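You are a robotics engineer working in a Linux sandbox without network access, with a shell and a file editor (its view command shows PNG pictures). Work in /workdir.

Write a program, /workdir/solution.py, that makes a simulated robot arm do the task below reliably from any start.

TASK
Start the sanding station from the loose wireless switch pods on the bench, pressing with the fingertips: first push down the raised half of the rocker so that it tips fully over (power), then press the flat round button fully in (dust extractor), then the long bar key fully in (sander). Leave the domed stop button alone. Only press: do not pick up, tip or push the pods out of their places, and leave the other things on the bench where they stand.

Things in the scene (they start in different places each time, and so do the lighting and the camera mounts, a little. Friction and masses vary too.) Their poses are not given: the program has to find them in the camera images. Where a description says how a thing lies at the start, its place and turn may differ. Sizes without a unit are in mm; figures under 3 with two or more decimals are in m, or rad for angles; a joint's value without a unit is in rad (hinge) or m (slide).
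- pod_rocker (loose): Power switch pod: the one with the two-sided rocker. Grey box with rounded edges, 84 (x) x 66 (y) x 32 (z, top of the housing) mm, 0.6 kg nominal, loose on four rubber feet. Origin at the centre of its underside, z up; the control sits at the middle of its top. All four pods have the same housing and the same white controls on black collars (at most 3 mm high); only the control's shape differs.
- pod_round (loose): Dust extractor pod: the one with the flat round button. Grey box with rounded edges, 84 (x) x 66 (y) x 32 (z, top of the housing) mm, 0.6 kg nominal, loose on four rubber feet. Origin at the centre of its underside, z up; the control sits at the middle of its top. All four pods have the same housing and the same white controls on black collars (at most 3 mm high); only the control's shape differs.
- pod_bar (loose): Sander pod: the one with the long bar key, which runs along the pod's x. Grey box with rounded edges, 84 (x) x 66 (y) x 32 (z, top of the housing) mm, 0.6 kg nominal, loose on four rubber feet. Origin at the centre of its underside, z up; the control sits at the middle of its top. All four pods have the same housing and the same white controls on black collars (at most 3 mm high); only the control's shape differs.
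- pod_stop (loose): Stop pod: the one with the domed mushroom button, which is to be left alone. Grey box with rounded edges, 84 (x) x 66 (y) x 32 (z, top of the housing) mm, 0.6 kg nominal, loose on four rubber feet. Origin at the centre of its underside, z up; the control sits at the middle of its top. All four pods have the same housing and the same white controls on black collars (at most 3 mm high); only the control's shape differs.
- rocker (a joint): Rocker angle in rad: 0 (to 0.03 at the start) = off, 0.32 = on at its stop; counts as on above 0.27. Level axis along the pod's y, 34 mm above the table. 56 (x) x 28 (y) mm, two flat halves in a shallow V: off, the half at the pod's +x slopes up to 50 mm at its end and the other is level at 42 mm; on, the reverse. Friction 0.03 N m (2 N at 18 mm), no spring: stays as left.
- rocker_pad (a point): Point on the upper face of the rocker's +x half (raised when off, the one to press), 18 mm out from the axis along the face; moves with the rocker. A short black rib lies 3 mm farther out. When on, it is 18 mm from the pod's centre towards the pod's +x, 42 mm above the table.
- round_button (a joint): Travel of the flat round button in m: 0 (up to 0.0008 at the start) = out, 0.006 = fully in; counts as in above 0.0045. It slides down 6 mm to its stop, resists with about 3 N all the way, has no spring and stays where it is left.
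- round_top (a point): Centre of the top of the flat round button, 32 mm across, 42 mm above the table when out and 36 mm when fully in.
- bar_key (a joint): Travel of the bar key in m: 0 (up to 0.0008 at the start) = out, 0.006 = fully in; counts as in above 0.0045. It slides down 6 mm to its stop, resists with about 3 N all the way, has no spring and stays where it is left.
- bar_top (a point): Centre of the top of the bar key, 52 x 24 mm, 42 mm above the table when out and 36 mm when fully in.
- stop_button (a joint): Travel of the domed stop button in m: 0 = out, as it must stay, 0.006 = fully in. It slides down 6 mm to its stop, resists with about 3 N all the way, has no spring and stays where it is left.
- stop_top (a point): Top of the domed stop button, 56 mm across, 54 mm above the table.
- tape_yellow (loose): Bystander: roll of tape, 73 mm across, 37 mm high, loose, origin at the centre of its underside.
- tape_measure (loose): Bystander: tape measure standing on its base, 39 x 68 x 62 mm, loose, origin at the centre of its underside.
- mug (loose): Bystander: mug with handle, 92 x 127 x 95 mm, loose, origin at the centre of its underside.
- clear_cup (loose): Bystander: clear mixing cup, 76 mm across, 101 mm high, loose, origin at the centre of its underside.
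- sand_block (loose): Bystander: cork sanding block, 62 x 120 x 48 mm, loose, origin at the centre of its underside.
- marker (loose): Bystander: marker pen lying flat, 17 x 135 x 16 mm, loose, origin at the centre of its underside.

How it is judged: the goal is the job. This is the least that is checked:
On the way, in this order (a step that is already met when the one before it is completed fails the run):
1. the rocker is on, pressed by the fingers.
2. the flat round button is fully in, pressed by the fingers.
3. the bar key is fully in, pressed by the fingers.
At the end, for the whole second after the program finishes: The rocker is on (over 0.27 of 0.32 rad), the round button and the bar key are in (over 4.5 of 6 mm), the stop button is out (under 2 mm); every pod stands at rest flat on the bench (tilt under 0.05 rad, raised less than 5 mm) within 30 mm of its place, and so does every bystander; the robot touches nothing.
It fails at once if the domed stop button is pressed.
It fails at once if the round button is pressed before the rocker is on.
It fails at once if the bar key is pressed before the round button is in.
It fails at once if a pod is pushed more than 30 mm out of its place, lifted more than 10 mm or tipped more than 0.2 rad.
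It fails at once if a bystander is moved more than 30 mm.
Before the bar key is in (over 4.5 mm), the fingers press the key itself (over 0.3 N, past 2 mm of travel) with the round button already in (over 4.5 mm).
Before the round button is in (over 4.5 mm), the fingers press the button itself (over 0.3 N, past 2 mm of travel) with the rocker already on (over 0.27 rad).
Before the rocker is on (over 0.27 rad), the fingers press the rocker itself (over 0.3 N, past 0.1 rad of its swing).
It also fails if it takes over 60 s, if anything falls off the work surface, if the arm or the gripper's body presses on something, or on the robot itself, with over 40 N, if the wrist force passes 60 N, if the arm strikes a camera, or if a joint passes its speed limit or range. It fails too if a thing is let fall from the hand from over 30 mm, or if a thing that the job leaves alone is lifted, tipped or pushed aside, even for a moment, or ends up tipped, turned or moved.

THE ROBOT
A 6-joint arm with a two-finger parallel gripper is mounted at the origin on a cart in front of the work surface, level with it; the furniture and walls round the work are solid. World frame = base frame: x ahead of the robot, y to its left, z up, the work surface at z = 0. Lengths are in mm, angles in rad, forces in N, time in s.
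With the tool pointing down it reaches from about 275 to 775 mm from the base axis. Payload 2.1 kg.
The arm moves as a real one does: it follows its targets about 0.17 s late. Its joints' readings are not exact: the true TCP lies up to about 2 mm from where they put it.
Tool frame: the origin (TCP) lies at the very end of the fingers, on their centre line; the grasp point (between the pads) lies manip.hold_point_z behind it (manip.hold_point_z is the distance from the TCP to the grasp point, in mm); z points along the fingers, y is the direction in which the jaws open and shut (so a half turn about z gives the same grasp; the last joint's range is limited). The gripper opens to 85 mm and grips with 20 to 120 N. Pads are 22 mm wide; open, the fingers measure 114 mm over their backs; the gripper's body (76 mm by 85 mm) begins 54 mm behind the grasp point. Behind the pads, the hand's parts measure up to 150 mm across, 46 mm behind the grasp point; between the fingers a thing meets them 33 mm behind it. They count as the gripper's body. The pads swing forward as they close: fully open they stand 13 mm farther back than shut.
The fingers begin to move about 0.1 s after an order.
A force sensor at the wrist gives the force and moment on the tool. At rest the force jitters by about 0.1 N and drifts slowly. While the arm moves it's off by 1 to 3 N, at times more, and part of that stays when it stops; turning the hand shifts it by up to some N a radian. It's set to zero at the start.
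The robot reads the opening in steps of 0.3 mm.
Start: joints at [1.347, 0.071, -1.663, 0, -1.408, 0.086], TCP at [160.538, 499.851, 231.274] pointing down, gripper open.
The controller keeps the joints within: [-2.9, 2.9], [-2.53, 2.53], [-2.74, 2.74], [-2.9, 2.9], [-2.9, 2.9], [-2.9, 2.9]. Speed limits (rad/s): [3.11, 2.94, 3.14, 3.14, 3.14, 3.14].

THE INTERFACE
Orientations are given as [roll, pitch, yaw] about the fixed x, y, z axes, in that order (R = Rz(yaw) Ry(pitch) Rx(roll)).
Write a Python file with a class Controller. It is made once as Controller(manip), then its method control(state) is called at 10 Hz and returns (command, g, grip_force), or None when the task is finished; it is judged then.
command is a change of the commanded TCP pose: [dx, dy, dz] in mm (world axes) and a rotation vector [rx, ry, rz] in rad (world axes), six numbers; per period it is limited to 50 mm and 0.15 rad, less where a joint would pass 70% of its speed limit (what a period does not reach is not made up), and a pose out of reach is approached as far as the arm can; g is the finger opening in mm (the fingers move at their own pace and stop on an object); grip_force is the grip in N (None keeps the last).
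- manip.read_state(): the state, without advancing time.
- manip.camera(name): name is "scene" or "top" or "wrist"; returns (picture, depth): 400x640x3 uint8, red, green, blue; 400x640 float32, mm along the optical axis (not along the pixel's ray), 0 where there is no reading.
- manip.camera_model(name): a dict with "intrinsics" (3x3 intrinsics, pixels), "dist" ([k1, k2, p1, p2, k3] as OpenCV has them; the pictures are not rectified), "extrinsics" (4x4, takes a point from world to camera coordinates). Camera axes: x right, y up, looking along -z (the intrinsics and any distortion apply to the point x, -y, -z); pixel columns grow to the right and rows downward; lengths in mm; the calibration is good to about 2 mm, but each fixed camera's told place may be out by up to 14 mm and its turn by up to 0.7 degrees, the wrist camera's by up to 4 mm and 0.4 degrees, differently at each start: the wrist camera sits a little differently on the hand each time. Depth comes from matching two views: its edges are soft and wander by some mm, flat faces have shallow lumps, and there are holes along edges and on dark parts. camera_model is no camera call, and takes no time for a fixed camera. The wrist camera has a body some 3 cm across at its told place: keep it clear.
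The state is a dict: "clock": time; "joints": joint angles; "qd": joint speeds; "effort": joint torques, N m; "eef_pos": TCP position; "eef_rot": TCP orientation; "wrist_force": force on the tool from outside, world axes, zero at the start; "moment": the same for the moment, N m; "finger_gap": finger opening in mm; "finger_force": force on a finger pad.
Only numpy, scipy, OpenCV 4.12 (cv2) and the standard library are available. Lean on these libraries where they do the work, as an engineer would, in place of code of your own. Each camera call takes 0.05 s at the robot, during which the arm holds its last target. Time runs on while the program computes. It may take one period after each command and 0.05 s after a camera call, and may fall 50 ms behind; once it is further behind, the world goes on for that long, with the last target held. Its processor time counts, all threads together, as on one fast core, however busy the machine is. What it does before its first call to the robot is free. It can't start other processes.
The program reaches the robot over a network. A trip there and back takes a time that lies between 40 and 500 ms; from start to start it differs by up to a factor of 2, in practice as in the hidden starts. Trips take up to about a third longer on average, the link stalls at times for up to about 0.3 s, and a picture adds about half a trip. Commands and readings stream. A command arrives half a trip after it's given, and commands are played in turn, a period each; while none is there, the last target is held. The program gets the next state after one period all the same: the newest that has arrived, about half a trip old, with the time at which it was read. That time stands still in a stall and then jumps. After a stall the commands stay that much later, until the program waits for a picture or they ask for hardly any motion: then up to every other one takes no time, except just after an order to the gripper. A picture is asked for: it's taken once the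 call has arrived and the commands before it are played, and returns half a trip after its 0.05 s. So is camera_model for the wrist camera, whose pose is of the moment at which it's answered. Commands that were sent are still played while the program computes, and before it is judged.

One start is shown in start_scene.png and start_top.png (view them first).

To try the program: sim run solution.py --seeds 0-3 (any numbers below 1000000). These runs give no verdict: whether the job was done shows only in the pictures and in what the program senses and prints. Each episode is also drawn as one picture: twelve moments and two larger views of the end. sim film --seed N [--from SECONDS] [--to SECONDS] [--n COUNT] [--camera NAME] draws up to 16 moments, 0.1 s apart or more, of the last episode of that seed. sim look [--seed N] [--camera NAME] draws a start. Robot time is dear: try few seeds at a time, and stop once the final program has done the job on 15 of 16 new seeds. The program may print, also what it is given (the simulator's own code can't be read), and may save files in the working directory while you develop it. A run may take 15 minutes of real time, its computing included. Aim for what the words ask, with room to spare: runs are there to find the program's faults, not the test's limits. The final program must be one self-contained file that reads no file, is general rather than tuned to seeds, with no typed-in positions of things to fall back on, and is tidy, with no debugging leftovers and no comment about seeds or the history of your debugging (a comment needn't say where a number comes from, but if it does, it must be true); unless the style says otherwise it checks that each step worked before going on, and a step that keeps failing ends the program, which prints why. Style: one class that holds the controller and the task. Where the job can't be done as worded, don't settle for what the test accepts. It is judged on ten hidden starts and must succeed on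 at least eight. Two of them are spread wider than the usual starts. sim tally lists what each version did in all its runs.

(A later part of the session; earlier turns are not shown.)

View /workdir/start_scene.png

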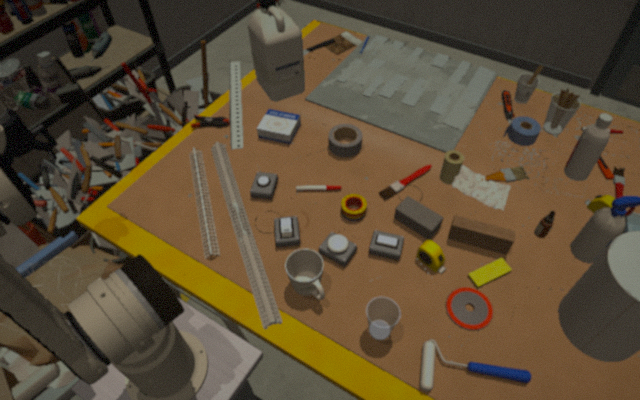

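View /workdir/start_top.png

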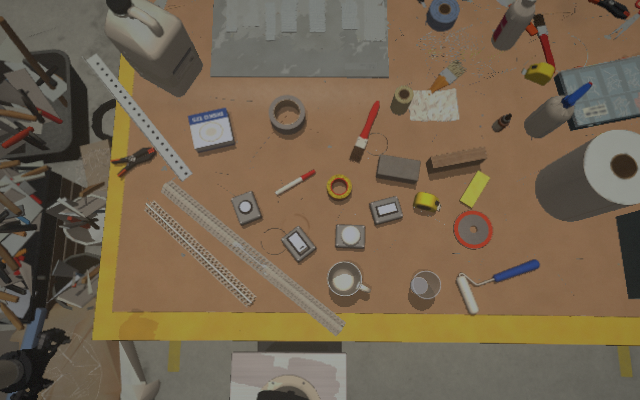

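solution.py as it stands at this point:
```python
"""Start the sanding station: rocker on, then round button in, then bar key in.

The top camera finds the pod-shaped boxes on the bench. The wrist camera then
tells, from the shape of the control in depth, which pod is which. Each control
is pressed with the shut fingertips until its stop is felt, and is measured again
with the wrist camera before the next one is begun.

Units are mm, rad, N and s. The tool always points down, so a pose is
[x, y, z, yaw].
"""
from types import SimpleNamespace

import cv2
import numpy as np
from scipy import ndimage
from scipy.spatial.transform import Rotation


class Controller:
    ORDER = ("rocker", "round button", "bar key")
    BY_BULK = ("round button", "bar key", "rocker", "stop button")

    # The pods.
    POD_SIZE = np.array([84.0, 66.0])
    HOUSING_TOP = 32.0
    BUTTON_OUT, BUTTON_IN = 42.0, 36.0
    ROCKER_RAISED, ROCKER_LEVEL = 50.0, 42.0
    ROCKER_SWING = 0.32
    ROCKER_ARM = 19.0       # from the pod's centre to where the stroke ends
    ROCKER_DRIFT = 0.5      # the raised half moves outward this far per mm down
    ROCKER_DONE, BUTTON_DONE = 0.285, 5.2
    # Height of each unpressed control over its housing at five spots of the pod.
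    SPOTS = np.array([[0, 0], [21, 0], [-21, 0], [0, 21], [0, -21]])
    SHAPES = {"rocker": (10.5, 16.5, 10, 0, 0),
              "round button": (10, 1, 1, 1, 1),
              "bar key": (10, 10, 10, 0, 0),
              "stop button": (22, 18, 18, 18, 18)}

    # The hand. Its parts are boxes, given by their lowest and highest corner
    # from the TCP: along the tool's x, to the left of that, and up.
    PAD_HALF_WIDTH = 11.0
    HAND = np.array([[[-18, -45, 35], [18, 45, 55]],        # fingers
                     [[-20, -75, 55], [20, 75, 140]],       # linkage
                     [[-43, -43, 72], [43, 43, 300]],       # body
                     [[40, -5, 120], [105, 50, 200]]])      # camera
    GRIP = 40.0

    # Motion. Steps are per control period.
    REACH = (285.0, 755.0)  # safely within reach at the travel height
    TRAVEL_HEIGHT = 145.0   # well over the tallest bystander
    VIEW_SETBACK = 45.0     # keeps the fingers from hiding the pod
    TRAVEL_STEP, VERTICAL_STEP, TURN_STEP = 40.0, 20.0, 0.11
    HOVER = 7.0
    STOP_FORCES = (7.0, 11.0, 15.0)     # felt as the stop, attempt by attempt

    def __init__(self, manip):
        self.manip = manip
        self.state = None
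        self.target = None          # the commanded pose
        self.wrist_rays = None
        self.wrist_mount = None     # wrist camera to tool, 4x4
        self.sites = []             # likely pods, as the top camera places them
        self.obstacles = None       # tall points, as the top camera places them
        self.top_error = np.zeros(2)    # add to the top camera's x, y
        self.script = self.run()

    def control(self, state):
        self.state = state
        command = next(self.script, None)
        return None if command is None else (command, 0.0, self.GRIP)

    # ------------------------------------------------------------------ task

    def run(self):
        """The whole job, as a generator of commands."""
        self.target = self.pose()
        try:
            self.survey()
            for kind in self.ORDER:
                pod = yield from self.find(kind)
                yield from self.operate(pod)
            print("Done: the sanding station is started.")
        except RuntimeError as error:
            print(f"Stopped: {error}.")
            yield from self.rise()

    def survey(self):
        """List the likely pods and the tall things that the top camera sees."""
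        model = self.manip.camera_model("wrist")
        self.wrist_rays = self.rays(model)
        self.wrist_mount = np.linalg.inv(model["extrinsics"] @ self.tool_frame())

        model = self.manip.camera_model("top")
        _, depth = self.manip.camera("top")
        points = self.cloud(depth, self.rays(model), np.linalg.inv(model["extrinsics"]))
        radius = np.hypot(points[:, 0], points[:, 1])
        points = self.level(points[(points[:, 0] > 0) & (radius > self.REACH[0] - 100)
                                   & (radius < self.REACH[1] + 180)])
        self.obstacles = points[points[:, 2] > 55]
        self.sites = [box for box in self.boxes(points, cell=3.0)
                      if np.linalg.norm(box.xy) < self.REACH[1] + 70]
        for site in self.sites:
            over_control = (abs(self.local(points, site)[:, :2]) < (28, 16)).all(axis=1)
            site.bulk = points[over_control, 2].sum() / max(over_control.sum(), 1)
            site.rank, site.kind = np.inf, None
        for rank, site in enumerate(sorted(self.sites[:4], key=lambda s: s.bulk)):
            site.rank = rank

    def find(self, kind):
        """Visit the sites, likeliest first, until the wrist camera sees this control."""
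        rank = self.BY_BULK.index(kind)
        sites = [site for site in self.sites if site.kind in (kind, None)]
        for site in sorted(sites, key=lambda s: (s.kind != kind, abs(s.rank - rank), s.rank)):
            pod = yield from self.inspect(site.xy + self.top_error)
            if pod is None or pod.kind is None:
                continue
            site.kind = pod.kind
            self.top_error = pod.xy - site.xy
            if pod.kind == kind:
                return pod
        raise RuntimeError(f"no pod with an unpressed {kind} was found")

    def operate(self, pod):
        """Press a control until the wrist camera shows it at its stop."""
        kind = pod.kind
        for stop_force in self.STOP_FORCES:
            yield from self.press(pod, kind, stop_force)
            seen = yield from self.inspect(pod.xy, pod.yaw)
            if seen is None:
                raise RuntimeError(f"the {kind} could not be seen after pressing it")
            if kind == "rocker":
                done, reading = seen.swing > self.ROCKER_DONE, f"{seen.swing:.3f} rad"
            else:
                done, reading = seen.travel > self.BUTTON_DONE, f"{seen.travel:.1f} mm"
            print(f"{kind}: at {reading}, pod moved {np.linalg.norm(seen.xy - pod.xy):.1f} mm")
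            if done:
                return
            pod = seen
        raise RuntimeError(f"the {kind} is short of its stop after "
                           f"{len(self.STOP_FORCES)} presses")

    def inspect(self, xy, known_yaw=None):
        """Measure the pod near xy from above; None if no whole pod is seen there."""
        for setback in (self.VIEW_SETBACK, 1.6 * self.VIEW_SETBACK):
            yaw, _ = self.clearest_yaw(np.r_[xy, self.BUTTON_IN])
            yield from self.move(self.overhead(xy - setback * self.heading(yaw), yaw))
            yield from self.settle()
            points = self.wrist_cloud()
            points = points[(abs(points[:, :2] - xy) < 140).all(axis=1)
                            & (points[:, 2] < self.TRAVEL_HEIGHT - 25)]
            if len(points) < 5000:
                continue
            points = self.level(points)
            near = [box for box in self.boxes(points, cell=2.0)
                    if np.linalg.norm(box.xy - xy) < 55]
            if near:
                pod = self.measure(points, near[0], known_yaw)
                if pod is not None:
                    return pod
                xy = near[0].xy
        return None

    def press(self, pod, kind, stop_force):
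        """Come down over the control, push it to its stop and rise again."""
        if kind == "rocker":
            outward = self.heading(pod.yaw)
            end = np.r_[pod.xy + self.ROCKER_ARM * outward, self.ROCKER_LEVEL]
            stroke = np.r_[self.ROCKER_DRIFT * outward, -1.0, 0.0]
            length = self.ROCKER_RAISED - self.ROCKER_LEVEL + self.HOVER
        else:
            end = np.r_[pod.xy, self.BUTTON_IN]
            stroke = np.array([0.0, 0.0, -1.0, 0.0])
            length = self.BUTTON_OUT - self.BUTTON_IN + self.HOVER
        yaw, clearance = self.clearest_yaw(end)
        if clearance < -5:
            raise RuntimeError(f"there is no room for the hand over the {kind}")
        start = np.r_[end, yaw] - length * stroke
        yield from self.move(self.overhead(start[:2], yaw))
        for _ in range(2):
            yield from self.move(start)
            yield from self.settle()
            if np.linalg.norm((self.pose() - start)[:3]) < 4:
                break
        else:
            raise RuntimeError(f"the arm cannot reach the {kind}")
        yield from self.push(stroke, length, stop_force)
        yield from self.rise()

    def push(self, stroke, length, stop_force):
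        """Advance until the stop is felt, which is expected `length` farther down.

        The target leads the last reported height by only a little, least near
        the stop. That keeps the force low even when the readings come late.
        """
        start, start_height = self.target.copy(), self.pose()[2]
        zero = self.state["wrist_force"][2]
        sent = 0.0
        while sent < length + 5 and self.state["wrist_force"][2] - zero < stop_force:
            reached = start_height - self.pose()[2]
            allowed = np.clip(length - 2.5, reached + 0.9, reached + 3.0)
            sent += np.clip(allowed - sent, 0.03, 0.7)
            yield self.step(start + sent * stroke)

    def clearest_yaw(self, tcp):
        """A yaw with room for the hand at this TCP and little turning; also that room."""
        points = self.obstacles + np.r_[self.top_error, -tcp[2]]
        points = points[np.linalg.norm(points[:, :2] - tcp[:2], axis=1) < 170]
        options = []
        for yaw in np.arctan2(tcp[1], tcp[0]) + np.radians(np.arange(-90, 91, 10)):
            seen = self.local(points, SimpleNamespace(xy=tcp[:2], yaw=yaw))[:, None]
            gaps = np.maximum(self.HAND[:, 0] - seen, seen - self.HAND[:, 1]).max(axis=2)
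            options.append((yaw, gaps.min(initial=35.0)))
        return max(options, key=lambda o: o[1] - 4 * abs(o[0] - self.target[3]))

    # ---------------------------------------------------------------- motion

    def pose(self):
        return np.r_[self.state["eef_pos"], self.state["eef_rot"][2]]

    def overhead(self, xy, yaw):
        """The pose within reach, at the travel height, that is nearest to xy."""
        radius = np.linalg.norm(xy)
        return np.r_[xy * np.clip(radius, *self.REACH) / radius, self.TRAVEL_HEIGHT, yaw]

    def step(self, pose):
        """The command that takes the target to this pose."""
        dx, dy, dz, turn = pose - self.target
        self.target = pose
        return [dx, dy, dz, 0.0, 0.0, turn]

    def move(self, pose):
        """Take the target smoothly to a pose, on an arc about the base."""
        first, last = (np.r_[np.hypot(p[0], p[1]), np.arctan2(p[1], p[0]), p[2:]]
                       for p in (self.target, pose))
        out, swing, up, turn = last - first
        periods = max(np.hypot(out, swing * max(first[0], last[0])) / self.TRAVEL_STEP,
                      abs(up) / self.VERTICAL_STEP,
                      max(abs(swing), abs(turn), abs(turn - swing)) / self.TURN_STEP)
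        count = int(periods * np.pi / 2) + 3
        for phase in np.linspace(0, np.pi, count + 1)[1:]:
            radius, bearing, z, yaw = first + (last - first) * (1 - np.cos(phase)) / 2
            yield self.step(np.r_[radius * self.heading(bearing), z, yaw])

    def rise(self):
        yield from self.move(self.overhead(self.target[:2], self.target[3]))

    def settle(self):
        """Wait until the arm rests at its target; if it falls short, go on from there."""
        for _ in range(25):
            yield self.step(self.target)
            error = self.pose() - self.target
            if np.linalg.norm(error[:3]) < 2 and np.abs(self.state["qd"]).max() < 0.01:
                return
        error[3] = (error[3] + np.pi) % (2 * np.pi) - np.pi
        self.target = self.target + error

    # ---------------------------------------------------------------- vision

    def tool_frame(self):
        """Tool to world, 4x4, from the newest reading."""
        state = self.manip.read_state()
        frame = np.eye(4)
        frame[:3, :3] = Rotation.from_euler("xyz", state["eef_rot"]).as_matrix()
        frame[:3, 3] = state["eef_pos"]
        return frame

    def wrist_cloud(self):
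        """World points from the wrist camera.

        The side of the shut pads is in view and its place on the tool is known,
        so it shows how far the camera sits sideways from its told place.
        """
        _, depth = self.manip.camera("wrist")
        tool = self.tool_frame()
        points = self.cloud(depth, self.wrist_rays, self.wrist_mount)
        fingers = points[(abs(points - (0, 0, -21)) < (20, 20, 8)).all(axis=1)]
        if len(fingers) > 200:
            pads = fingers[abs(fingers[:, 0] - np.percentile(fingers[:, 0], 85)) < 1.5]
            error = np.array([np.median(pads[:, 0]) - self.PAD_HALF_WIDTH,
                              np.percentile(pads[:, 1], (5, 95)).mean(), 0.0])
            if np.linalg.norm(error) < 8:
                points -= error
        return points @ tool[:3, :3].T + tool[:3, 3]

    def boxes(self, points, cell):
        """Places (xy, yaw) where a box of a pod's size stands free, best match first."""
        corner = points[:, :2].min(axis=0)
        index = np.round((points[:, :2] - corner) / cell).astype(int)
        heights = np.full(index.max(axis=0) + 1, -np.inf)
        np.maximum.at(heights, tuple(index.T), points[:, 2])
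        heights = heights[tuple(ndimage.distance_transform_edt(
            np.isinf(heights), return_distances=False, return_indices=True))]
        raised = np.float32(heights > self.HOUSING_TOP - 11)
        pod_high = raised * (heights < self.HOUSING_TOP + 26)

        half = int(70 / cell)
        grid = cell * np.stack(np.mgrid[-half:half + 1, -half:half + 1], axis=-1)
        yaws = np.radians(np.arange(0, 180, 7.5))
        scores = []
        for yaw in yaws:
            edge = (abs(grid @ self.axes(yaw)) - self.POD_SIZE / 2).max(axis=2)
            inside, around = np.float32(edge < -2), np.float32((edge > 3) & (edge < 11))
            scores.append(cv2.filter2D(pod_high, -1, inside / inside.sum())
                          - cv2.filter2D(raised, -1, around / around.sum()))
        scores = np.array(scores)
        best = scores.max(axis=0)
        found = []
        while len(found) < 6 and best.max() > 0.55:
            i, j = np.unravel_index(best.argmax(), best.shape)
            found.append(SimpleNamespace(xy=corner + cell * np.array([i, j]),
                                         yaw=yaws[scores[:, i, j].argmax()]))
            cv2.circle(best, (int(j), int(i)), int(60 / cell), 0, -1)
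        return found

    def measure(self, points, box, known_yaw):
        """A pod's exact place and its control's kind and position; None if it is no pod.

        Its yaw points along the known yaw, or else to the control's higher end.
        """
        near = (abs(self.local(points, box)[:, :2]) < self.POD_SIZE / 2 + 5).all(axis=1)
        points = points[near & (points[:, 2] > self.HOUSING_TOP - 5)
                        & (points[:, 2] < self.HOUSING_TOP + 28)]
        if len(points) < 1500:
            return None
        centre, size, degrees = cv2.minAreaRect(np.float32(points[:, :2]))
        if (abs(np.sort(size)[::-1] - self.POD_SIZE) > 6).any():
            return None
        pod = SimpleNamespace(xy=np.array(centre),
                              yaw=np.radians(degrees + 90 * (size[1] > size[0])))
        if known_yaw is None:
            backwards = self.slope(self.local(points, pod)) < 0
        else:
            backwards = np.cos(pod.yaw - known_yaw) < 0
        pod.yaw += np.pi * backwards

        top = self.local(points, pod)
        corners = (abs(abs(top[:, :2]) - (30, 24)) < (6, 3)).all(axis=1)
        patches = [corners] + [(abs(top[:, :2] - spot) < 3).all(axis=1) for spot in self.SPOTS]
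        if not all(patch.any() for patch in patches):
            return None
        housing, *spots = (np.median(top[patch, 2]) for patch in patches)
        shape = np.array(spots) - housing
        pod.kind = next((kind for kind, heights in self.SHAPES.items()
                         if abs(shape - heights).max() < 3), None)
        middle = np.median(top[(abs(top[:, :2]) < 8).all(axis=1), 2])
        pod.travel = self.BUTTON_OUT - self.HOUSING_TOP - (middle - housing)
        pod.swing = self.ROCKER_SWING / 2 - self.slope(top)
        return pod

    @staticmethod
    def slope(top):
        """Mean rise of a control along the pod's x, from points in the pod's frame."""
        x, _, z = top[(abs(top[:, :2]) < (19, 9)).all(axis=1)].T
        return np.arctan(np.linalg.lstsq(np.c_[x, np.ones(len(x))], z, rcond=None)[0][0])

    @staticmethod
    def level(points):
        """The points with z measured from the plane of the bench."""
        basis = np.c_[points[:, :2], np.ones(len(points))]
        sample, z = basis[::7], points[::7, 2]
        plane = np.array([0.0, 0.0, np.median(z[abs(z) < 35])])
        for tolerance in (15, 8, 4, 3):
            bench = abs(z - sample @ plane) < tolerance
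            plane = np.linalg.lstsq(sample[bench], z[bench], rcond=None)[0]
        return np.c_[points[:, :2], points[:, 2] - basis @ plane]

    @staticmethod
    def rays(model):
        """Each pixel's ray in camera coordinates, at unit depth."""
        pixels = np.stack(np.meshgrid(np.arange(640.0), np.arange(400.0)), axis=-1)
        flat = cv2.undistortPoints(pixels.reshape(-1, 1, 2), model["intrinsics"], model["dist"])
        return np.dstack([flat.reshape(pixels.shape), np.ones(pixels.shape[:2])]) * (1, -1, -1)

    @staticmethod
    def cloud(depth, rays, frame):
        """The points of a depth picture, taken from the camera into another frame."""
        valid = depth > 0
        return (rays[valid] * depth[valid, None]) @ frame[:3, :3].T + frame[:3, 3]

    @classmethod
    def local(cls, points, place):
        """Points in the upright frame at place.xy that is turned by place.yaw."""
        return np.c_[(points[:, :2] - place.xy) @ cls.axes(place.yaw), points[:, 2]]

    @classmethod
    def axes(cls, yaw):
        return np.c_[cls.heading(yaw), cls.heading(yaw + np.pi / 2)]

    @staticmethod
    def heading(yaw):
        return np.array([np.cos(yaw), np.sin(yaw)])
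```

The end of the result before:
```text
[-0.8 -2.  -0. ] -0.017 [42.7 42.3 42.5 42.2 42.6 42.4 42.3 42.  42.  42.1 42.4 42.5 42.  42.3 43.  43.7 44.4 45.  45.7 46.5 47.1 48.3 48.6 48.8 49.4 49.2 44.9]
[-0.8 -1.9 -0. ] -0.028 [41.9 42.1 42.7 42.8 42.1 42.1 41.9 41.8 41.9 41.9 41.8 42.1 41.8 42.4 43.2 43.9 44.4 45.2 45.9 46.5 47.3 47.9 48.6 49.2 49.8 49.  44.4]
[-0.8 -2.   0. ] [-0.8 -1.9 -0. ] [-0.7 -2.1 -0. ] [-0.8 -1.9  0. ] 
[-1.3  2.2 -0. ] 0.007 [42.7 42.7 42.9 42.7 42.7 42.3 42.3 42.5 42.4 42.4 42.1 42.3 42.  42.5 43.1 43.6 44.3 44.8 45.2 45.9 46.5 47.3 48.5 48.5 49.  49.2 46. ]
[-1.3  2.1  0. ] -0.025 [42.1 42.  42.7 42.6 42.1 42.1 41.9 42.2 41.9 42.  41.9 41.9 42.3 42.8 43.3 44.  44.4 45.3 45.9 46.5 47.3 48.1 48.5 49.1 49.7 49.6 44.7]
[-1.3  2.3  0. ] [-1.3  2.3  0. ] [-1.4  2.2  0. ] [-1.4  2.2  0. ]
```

```bash
cd /workdir; python3 - <<'E'
s=open('solution.py').read()
s=s.replace("""    ROCKER_ARM = 19.0 ""","""    ROCKER_SLOPE = 0.185    # mean slope of its middle at either end of the swing
    ROCKER_ARM = 19.0 """)
s=s.replace("0.285, 5.2","0.295, 5.3")
s=s.replace("self.ROCKER_SWING / 2 - self.slope(top)","self.ROCKER_SWING / 2 * (1 - self.slope(top) / self.ROCKER_SLOPE)")
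s=s.replace("points[points[:, 2] > 55]","points[points[:, 2] > 60]")
open('solution.py','w').write(s)
E
grep -n "ROCKER_SLOPE\|_DONE =" solution.py
cat solution.py - > t_reach.py <<'E'

Base=Controller
class Controller(Base):
    def run(s):
        np.set_printoptions(precision=2,suppress=True,linewidth=200)
        s.target=s.pose()
        for p in ([755,0,145,1.57],[755,0,145,-1.57],[775,0,55,-1.57],[790,0,55,-1.57],[755,0,145,0],[285,0,145,1.57],[285,0,145,-1.57]):
            yield from s.move(np.array(p,float)); yield from s.settle()
            print(s.state['clock'],p,s.pose(),s.state['joints'],s.state['wrist_force'])
E
cat solution.py hooks.py - > t_retry.py <<'E'

B2=Controller
class Controller(B2):
    n=0
    def push(s,stroke,length,f):
        s.n+=1
        if s.n in (1,4):
            a=s.target.copy()
            for d in np.linspace(0,length-2.2,15): yield s.step(a+d*stroke)
            for _ in range(3): yield s.step(s.target)
        else: yield from super().push(stroke,length,f)
E
sim run t_reach.py --seeds 0; sim run t_retry.py --seeds 7
python3 - <<'E'
import pickle,glob,numpy as np
from solution import Controller as C
from scipy.cluster.hierarchy import fclusterdata
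for f in glob.glob('data/r_*'):
    D=pickle.load(open(f,'rb'));m=D['top']
    P=C.cloud(D['cam'][0][1][1],C.rays(m),np.linalg.inv(m['extrinsics']));P=C.level(P[(P[:,0]>250)&(np.hypot(P[:,0],P[:,1])<930)]);P=P[P[:,2]>60]
    L=fclusterdata(P[:,:2],20,'distance')
    print([(P[L==l,:2].mean(0).round().tolist(),int((L==l).sum()),np.percentile(P[L==l,2],[50,90,100]).round().tolist()) for l in set(L) if (L==l).sum()>15])
E
```

```text
29:    ROCKER_SLOPE = 0.185    # mean slope of its middle at either end of the swing
32:    ROCKER_DONE, BUTTON_DONE = 0.295, 5.3
348:        pod.swing = self.ROCKER_SWING / 2 * (1 - self.slope(top) / self.ROCKER_SLOPE)
seed 0: ran (25.14 s)
  peaks (forces smoothed over 0.04 s; joint_speed as a share of its limit): {'wrist_N': 0.39, 'joint_speed': 0.32}
  printed:
    4.5083 [755, 0, 145, 1.57] [755.01   0.86 145.6    1.57] [ 0.06  0.81 -0.88  0.   -1.45 -1.51] [-0.5   0.01 -0.56]
    9.7 [755, 0, 145, -1.57] [755.07   0.22 145.4   -1.57] [ 0.06  0.81 -0.88  0.   -1.45  1.63] [-0.24 -2.16 -0.09]
    11.2 [775, 0, 55, -1.57] [775.11   0.18  56.19  -1.57] [ 0.06  0.95 -0.85 -0.   -1.34  1.63] [-0.52 -1.9  -0.4 ]
    12.1167 [790, 0, 55, -1.57] [789.83   0.13  55.06  -1.57] [ 0.06  1.01 -0.76 -0.   -1.38  1.63] [ 0.2  -2.05 -0.19]
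    15.1917 [755, 0, 145, 0] [755.07   0.09 145.26  -0.  ] [ 0.06  0.81 -0.88 -0.   -1.45  0.06] [ 0.79 -0.63 -0.07]
    18.3 [285, 0, 145, 1.57] [285.12   0.11 145.09   1.57] [ 0.16 -0.67 -2.43 -0.   -1.38 -1.41] [ 0.14 -0.09 -0.12]
    23.6 [285, 0, 145, -1.57] [285.07   0.17 145.4   -1.57] [ 0.16 -0.67 -2.43 -0.   -1.38  1.73] [-0.   -1.67 -0.01]
seed 0 drawn, picture: /workdir/pics/film_5_0.png
1 run
seed 7: ran (46.47 s, 1.39 s of it while the program computed)
  peaks (forces smoothed over 0.04 s; joint_speed as a share of its limit): {'wrist_N': 21.56, 'joint_speed': 0.19}
  printed:
     t=4.2 ('rocker', array([658.9, 244.6]), 'yaw 5.70 travel -0.75 swing 0.008') [0. 0.]
     t=10.1 (None, array([659. , 244.8]), 'yaw 5.70 travel -0.78 swing 0.185') [-1.1 -3. ]
    rocker: at 0.185 rad, pod moved 0.1 mm
      push 3.7s [675.6 234.2  41.2   1.2] [675.9 233.5  39.5   1.2] [-8.   0.1 11.3] clear 1.21 35 q6 -0.81
     t=18.2 (None, array([659.2, 244.8]), 'yaw 5.71 travel -0.84 swing 0.317') [-1.1 -3. ]
    rocker: at 0.317 rad, pod moved 0.2 mm
     t=21.4 ('round button', array([ 488.7, -203. ]), 'yaw 6.02 travel 0.53 swing 0.153') [-1.1 -3. ]
      push 3.1s [ 488.8 -202.8   35.4    1.2] [ 488.7 -203.    33.5    1.2] [-1.9  0.9 10.3] clear 1.18 35 q6 -1.48
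     t=28.8 (None, array([ 489. , -202.9]), 'yaw 6.02 travel 5.98 swing 0.166') [-6.3 -0.6]
    round button: at 6.0 mm, pod moved 0.4 mm
     t=31.0 ('bar key', array([490.7,  37.4]), 'yaw 0.04 travel 0.37 swing 0.160') [-6.3 -0.6]
     t=37.1 ('bar key', array([490.9,  37.2]), 'yaw 0.05 travel 2.73 swing 0.160') [-1.3 -0.2]
    bar key: at 2.7 mm, pod moved 0.2 mm
      push 3.1s [491.   37.3  35.3   1.1] [490.9  37.2  33.5   1.1] [-2.4  0.8 12. ] clear 1.12 35 q6 -0.95
     t=44.7 (None, array([490.9,  36.9]), 'yaw 0.04 travel 5.90 swing 0.161') [-1.3 -0.2]
    bar key: at 5.9 mm, pod moved 0.2 mm
    Done: the sanding station is started.
    [(array([ 495., -202.]), 35.8, 0, 'round button'), (array([492.,  38.]), 39.5, 1, 'bar key'), (array([660., 248.]), 40.6, 2, 'rocker'), (array([ 669., -178.]), 49.4, 3, None), (array([ 687., -295.]), 46.8, inf, None)]
    /workdir/data/r_495_-202.pkl
seed 7 drawn, picture: /workdir/pics/film_6_7.png
1 run
[([564.0, -738.0], 154, [225.0, 252.0, 260.0]), ([364.0, -110.0], 299, [73.0, 83.0, 94.0]), ([862.0, -314.0], 136, [86.0, 93.0, 96.0]), ([358.0, -395.0], 247, [76.0, 89.0, 95.0]), ([703.0, -478.0], 515, [65.0, 68.0, 73.0]), ([581.0, -388.0], 57, [62.0, 65.0, 71.0])]
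[([561.0, -724.0], 2131, [183.0, 256.0, 264.0]), ([856.0, -301.0], 223, [86.0, 93.0, 98.0]), ([345.0, -160.0], 265, [73.0, 84.0, 91.0]), ([686.0, -459.0], 575, [65.0, 68.0, 74.0]), ([571.0, -371.0], 53, [62.0, 65.0, 68.0]), ([456.0, -345.0], 227, [78.0, 89.0, 95.0])]
[([510.0, 12.0], 267, [74.0, 85.0, 93.0]), ([563.0, -739.0], 98, [229.0, 253.0, 263.0]), ([330.0, -373.0], 220, [77.0, 89.0, 95.0]), ([866.0, -315.0], 117, [86.0, 94.0, 99.0]), ([700.0, -480.0], 562, [64.0, 68.0, 72.0]), ([588.0, -395.0], 51, [62.0, 64.0, 67.0])]
```

```bash
cd /workdir; sim run solution.py --seeds 100-105
```

```text
seed 100: ran (34.9 s, 1.15 s of it while the program computed)
  peaks (forces smoothed over 0.04 s; joint_speed as a share of its limit): {'wrist_N': 20.22, 'joint_speed': 0.25}
  printed:
    rocker: at 0.317 rad, pod moved 0.7 mm
    round button: at 5.9 mm, pod moved 0.3 mm
    bar key: at 6.0 mm, pod moved 0.5 mm
    Done: the sanding station is started.
seed 101: ran (33.8 s, 1.12 s of it while the program computed)
  peaks (forces smoothed over 0.04 s; joint_speed as a share of its limit): {'wrist_N': 19.13, 'joint_speed': 0.24}
  printed:
    rocker: at 0.317 rad, pod moved 0.5 mm
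    round button: at 5.9 mm, pod moved 0.2 mm
    bar key: at 6.1 mm, pod moved 0.0 mm
    Done: the sanding station is started.
seed 102: ran (32.72 s, 1.16 s of it while the program computed)
  peaks (forces smoothed over 0.04 s; joint_speed as a share of its limit): {'wrist_N': 17.83, 'joint_speed': 0.22}
  printed:
    rocker: at 0.321 rad, pod moved 0.2 mm
    round button: at 5.9 mm, pod moved 0.2 mm
    bar key: at 5.9 mm, pod moved 0.1 mm
    Done: the sanding station is started.
seed 103: ran (34.83 s, 1.12 s of it while the program computed)
  peaks (forces smoothed over 0.04 s; joint_speed as a share of its limit): {'wrist_N': 18.21, 'joint_speed': 0.2}
  printed:
    rocker: at 0.317 rad, pod moved 0.4 mm
    round button: at 6.0 mm, pod moved 0.3 mm
    bar key: at 6.0 mm, pod moved 0.3 mm
    Done: the sanding station is started.
seed 104: ran (31.67 s, 1.11 s of it while the program computed)
  peaks (forces smoothed over 0.04 s; joint_speed as a share of its limit): {'wrist_N': 18.21, 'joint_speed': 0.28}
  printed:
    rocker: at 0.325 rad, pod moved 0.2 mm
    round button: at 6.1 mm, pod moved 0.1 mm
    bar key: at 6.0 mm, pod moved 0.2 mm
    Done: the sanding station is started.
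seed 105: ran (36.83 s, 1.22 s of it while the program computed)
  peaks (forces smoothed over 0.04 s; joint_speed as a share of its limit): {'wrist_N': 19.27, 'joint_speed': 0.21}
  printed:
    rocker: at 0.313 rad, pod moved 0.5 mm
    round button: at 6.1 mm, pod moved 0.3 mm
    bar key: at 6.0 mm, pod moved 0.1 mm
    Done: the sanding station is started.
seed 100 drawn, picture: /workdir/pics/film_12_100.png
seed 101 drawn, picture: /workdir/pics/film_12_101.png
seed 102 drawn, picture: /workdir/pics/film_12_102.png
seed 103 drawn, picture: /workdir/pics/film_12_103.png
seed 104 drawn, picture: /workdir/pics/film_12_104.png
seed 105 drawn, picture: /workdir/pics/film_12_105.png
6 run
```

```bash
cd /workdir; cat > cmp.py <<'E'
import sys,cv2,glob,subprocess,numpy as np
T=[]
for s in sys.argv[1:]:
    subprocess.run(['sim','look','--seed',s,'--camera','top'],capture_output=True)
    a=cv2.imread('pics/look_%s.png'%s);b=cv2.imread(sorted(glob.glob('pics/film_*_%s.png'%s))[-1])[675:,600:]
    f=cv2.SIFT_create();(k1,d1),(k2,d2)=f.detectAndCompute(a,None),f.detectAndCompute(b,None)
    m=[x for x,y in cv2.BFMatcher().knnMatch(d2,d1,k=2) if x.distance<.75*y.distance]
    H,_=cv2.findHomography(np.float32([k2[x.queryIdx].pt for x in m]),np.float32([k1[x.trainIdx].pt for x in m]),cv2.RANSAC,1.5)
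    b=cv2.warpPerspective(b,H,(640,400))
    a,b=a[130:320,180:480],b[130:320,180:480]
    b2=np.clip(b*(np.median(a,(0,1))/np.median(b,(0,1))),0,255).astype('u1')
    d=np.clip(cv2.absdiff(cv2.GaussianBlur(a,(0,0),1),cv2.GaussianBlur(b2,(0,0),1))*4.,0,255).astype('u1')
    t=np.hstack([a,b,d]);cv2.putText(t,s,(3,14),0,.5,(0,255,255));T.append(t)
n=len(T)//2
cv2.imwrite('a.png',np.hstack([np.vstack(T[:n]),np.vstack(T[n:])]))
E
python3 cmp.py 100 101 102 103 104 105; sim film --seed 100 --from 6 --to 12 --n 12 --camera wrist
```

View /workdir/a.png

```text
picture: /workdir/pics/part_0_100.png
[ WARN:0@1.303] global loadsave.cpp:275 findDecoder imread_('pics/look_100.png'): can't open/read file: check file path/integrity
Traceback (most recent call last):
  File "/workdir/cmp.py", line 6, in <module>
    f=cv2.SIFT_create();(k1,d1),(k2,d2)=f.detectAndCompute(a,None),f.detectAndCompute(b,None)
                                        ~~~~~~~~~~~~~~~~~~^^^^^^^^
cv2.error: OpenCV(4.12.0) /io/opencv/modules/features2d/src/sift.dispatch.cpp:512: error: (-5:Bad argument) image is empty or has incorrect depth (!=CV_8U) in function 'detectAndCompute'
```

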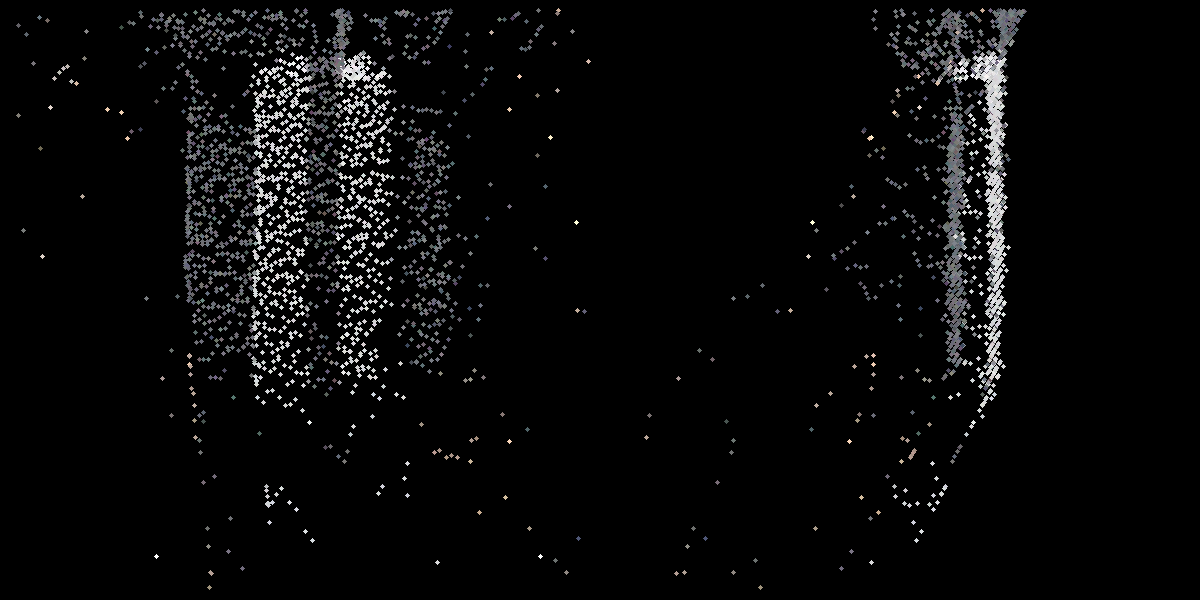

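```bash
cd /workdir; sed -i "s/    subprocess.run(\(.*\),capture_output=True)/    p=subprocess.run(\1,capture_output=True,text=True).stdout.split()[-1]/; s#cv2.imread('pics/look_%s.png'%s)#cv2.imread(p)#" cmp.py; python3 cmp.py 100 101 102 103 104 105
```

View /workdir/a.png

View /workdir/pics/part_0_100.png

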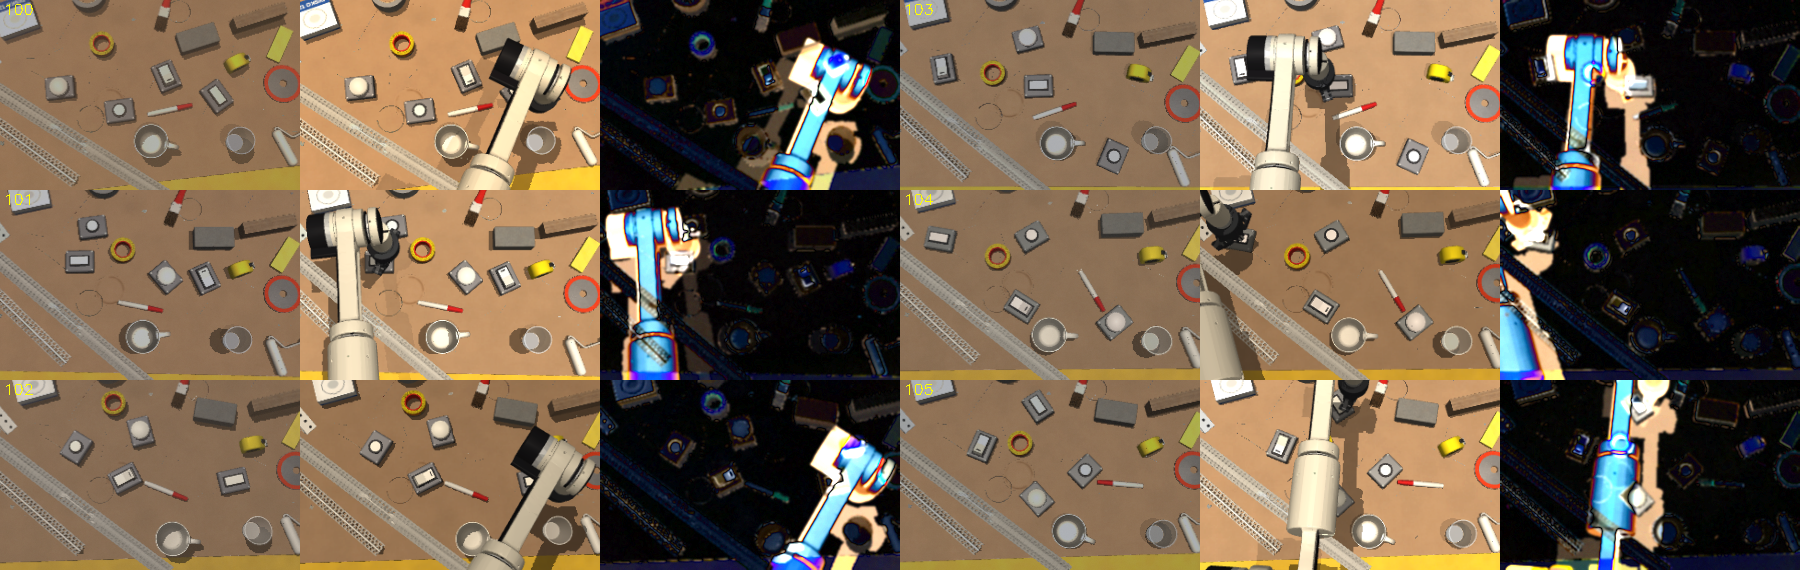

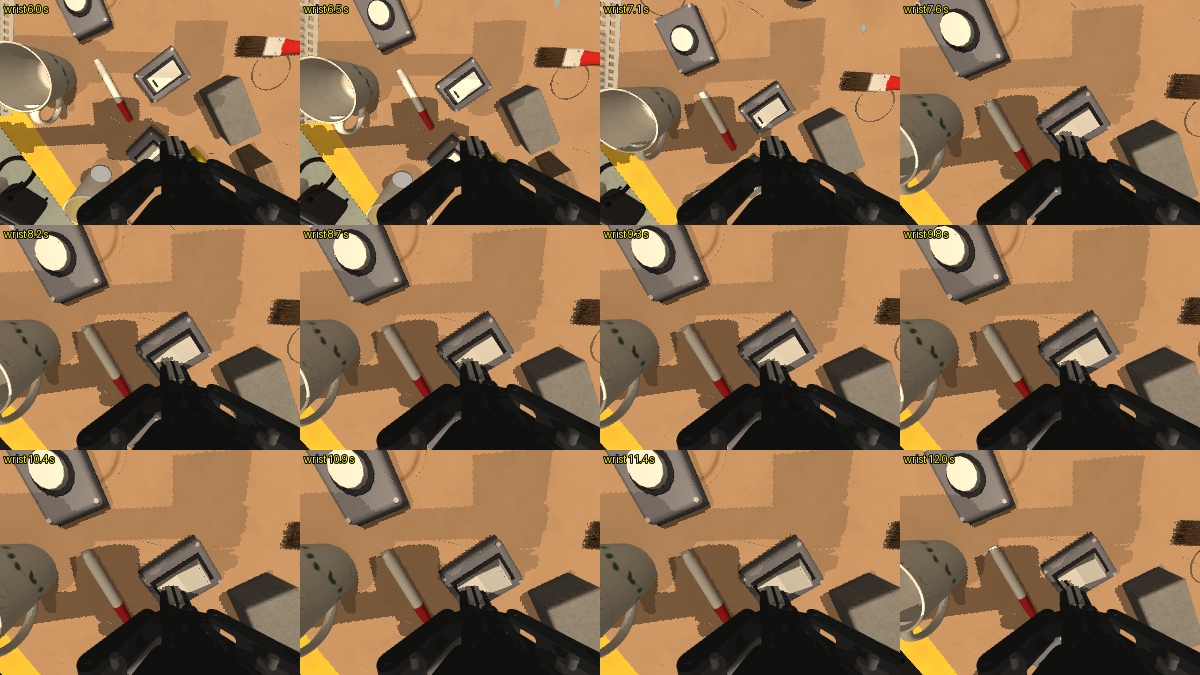

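```bash
cd /workdir; sim run solution.py --seeds 106-110 | grep -v drawn; python3 - <<'E'
import subprocess,cv2,numpy as np
I=[]
for s in range(200,230):
    p=subprocess.run(['sim','look','--seed',str(s),'--camera','top'],capture_output=True,text=True).stdout.split()[-1]
    t=cv2.imread(p)[115:330,170:490].copy();cv2.putText(t,str(s),(3,205),0,.6,(0,0,0),2);I.append(t)
cv2.imwrite('a.png',np.vstack([np.hstack(I[k:k+5]) for k in range(0,30,5)]))
E
```

View /workdir/a.png

```text
seed 106: ran (34.13 s, 1.14 s of it while the program computed)
  peaks (forces smoothed over 0.04 s; joint_speed as a share of its limit): {'wrist_N': 19.03, 'joint_speed': 0.24}
  printed:
    rocker: at 0.318 rad, pod moved 0.1 mm
    round button: at 5.9 mm, pod moved 0.4 mm
    bar key: at 6.0 mm, pod moved 0.4 mm
    Done: the sanding station is started.
seed 107: ran (32.43 s, 1.14 s of it while the program computed)
  peaks (forces smoothed over 0.04 s; joint_speed as a share of its limit): {'wrist_N': 19.23, 'joint_speed': 0.21}
  printed:
    rocker: at 0.317 rad, pod moved 0.5 mm
    round button: at 6.0 mm, pod moved 0.5 mm
    bar key: at 5.9 mm, pod moved 0.5 mm
    Done: the sanding station is started.
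seed 108: ran (34.55 s, 1.12 s of it while the program computed)
  peaks (forces smoothed over 0.04 s; joint_speed as a share of its limit): {'wrist_N': 21.07, 'joint_speed': 0.23}
  printed:
    rocker: at 0.318 rad, pod moved 0.0 mm
    round button: at 5.9 mm, pod moved 0.1 mm
    bar key: at 6.0 mm, pod moved 0.3 mm
    Done: the sanding station is started.
seed 109: ran (37.83 s, 1.15 s of it while the program computed)
  peaks (forces smoothed over 0.04 s; joint_speed as a share of its limit): {'wrist_N': 16.35, 'joint_speed': 0.18}
  printed:
    rocker: at 0.314 rad, pod moved 0.3 mm
    round button: at 6.0 mm, pod moved 0.3 mm
    bar key: at 5.9 mm, pod moved 0.2 mm
    Done: the sanding station is started.
seed 110: ran (30.96 s, 1.11 s of it while the program computed)
  peaks (forces smoothed over 0.04 s; joint_speed as a share of its limit): {'wrist_N': 18.42, 'joint_speed': 0.21}
  printed:
    rocker: at 0.312 rad, pod moved 0.4 mm
    round button: at 6.0 mm, pod moved 0.6 mm
    bar key: at 6.0 mm, pod moved 0.3 mm
    Done: the sanding station is started.
5 run
```

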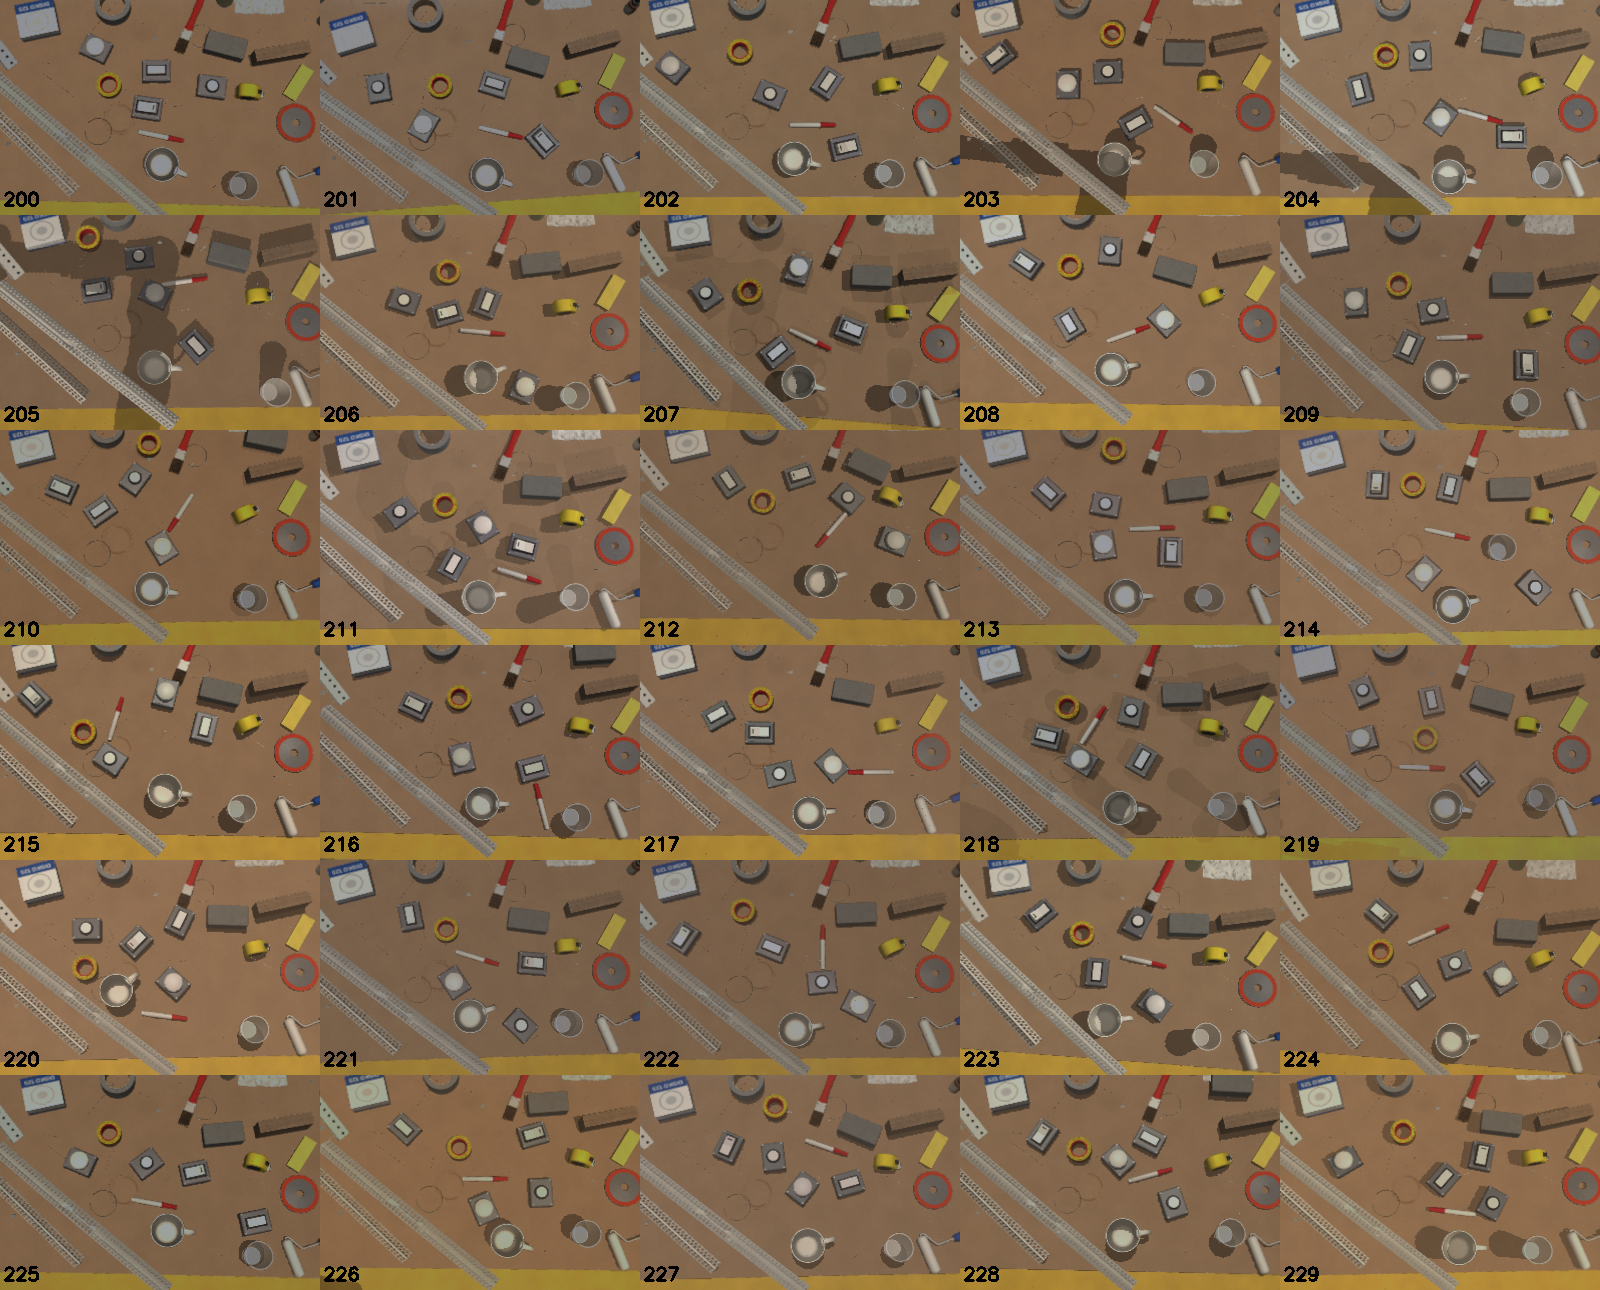

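```bash
cd /workdir; for s in 221 225 207 203 212; do sim run solution.py --seeds $s | grep -v "drawn\|^1 run"; done; python3 cmp.py 106 107 108 109 110 221 225 207 203 212; sim tally
```

View /workdir/a.png

```text
seed 221: ran (37.26 s, 1.15 s of it while the program computed)
  peaks (forces smoothed over 0.04 s; joint_speed as a share of its limit): {'wrist_N': 20.3, 'joint_speed': 0.25}
  printed:
    rocker: at 0.313 rad, pod moved 0.3 mm
    round button: at 6.0 mm, pod moved 0.2 mm
    bar key: at 5.9 mm, pod moved 0.2 mm
    Done: the sanding station is started.
seed 225: ran (37.33 s, 1.24 s of it while the program computed)
  peaks (forces smoothed over 0.04 s; joint_speed as a share of its limit): {'wrist_N': 18.51, 'joint_speed': 0.21}
  printed:
    rocker: at 0.326 rad, pod moved 0.2 mm
    round button: at 6.1 mm, pod moved 0.2 mm
    bar key: at 6.2 mm, pod moved 0.1 mm
    Done: the sanding station is started.
seed 207: ran (36.15 s, 1.15 s of it while the program computed)
  peaks (forces smoothed over 0.04 s; joint_speed as a share of its limit): {'wrist_N': 23.43, 'joint_speed': 0.21}
  printed:
    rocker: at 0.318 rad, pod moved 0.6 mm
    round button: at 6.0 mm, pod moved 0.2 mm
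    bar key: at 6.1 mm, pod moved 0.1 mm
    Done: the sanding station is started.
seed 203: ran (34.29 s, 1.12 s of it while the program computed)
  peaks (forces smoothed over 0.04 s; joint_speed as a share of its limit): {'wrist_N': 21.87, 'joint_speed': 0.29}
  printed:
    rocker: at 0.322 rad, pod moved 0.2 mm
    round button: at 6.0 mm, pod moved 0.4 mm
    bar key: at 5.9 mm, pod moved 0.4 mm
    Done: the sanding station is started.
seed 212: ran (34.56 s, 1.12 s of it while the program computed)
  peaks (forces smoothed over 0.04 s; joint_speed as a share of its limit): {'wrist_N': 15.24, 'joint_speed': 0.18}
  printed:
    rocker: at 0.319 rad, pod moved 0.5 mm
    round button: at 6.0 mm, pod moved 0.5 mm
    bar key: at 6.1 mm, pod moved 0.5 mm
    Done: the sanding station is started.
version 1, probe.py: 1 runs, on seeds 0; peak wrist force 0 N, highest fall 0 mm, largest shift of a thing to be left alone 0 mm
version 2, probe2.py: 1 runs, on seeds 0; peak wrist force 21 N, highest fall 0 mm, largest shift of a thing to be left alone 0 mm
version 3, dev.py: 2 runs, on seeds 0-1; peak wrist force 18 N, highest fall 0 mm, largest shift of a thing to be left alone 0 mm
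version 4, t_reach.py: 1 runs, on seeds 0; peak wrist force 0 N, highest fall 0 mm, largest shift of a thing to be left alone 0 mm
version 5, t_retry.py: 1 runs, on seeds 7; peak wrist force 22 N, highest fall 0 mm, largest shift of a thing to be left alone 0 mm
version 6, solution.py as it stands: 16 runs, on seeds 100-110,203,207,212,221,225; peak wrist force 23 N, highest fall 0 mm, largest shift of a thing to be left alone 0 mm
```

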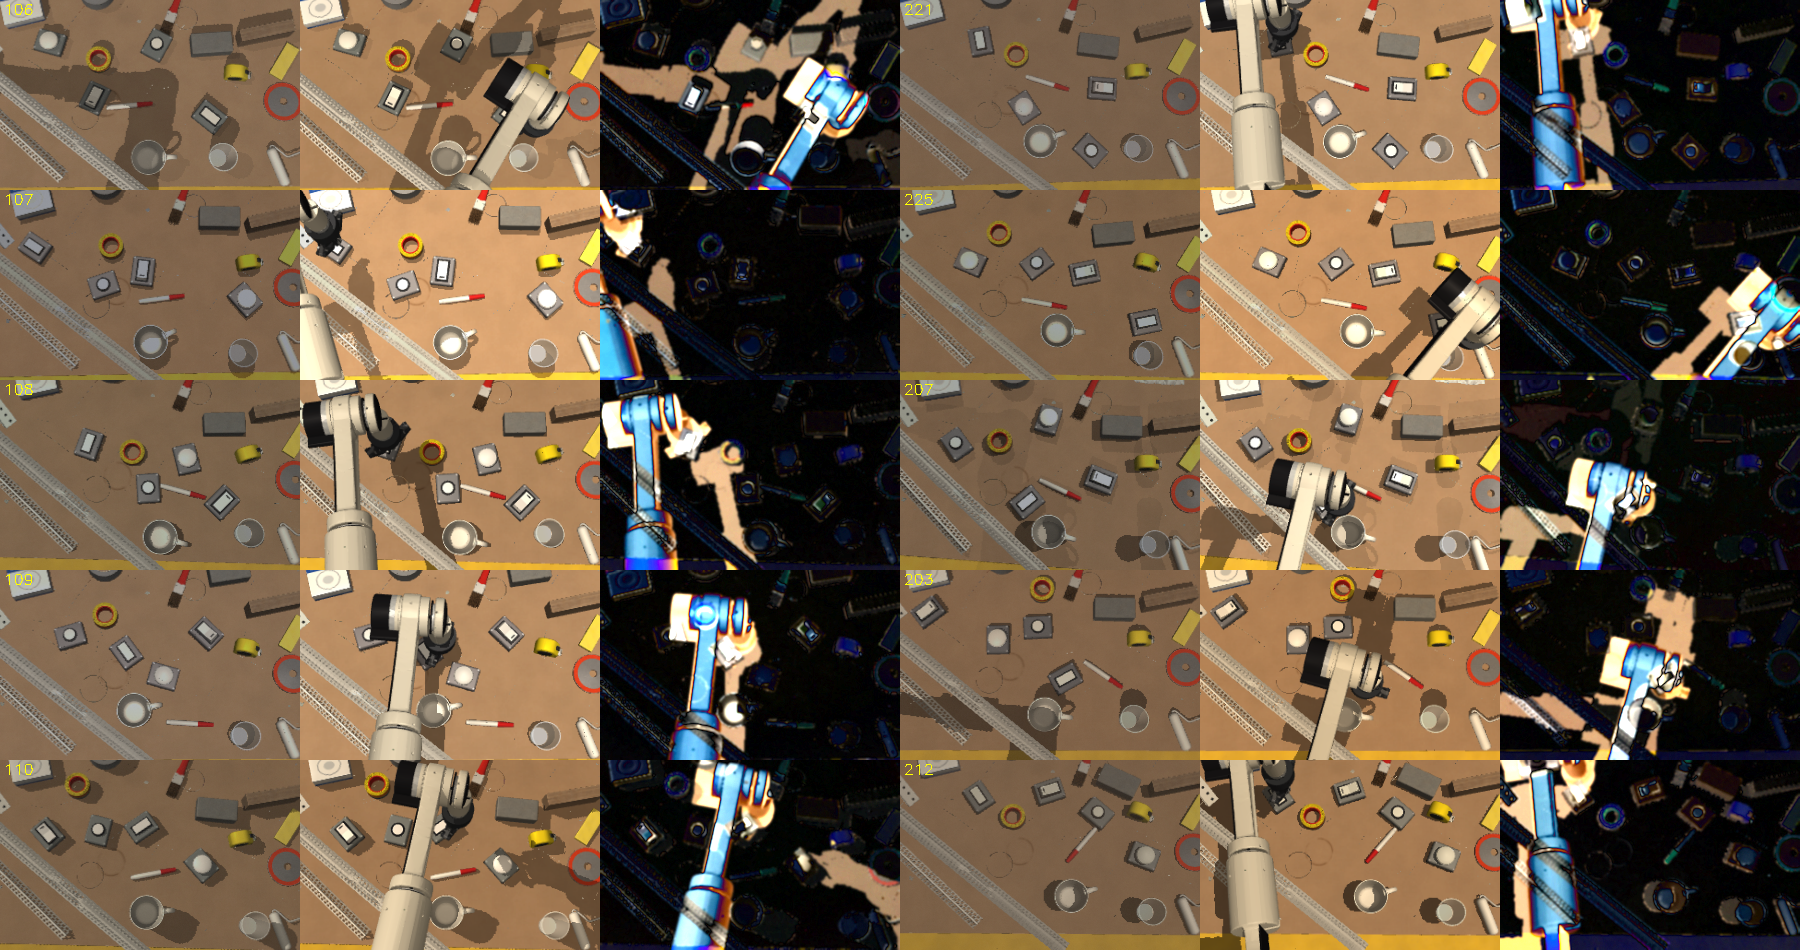

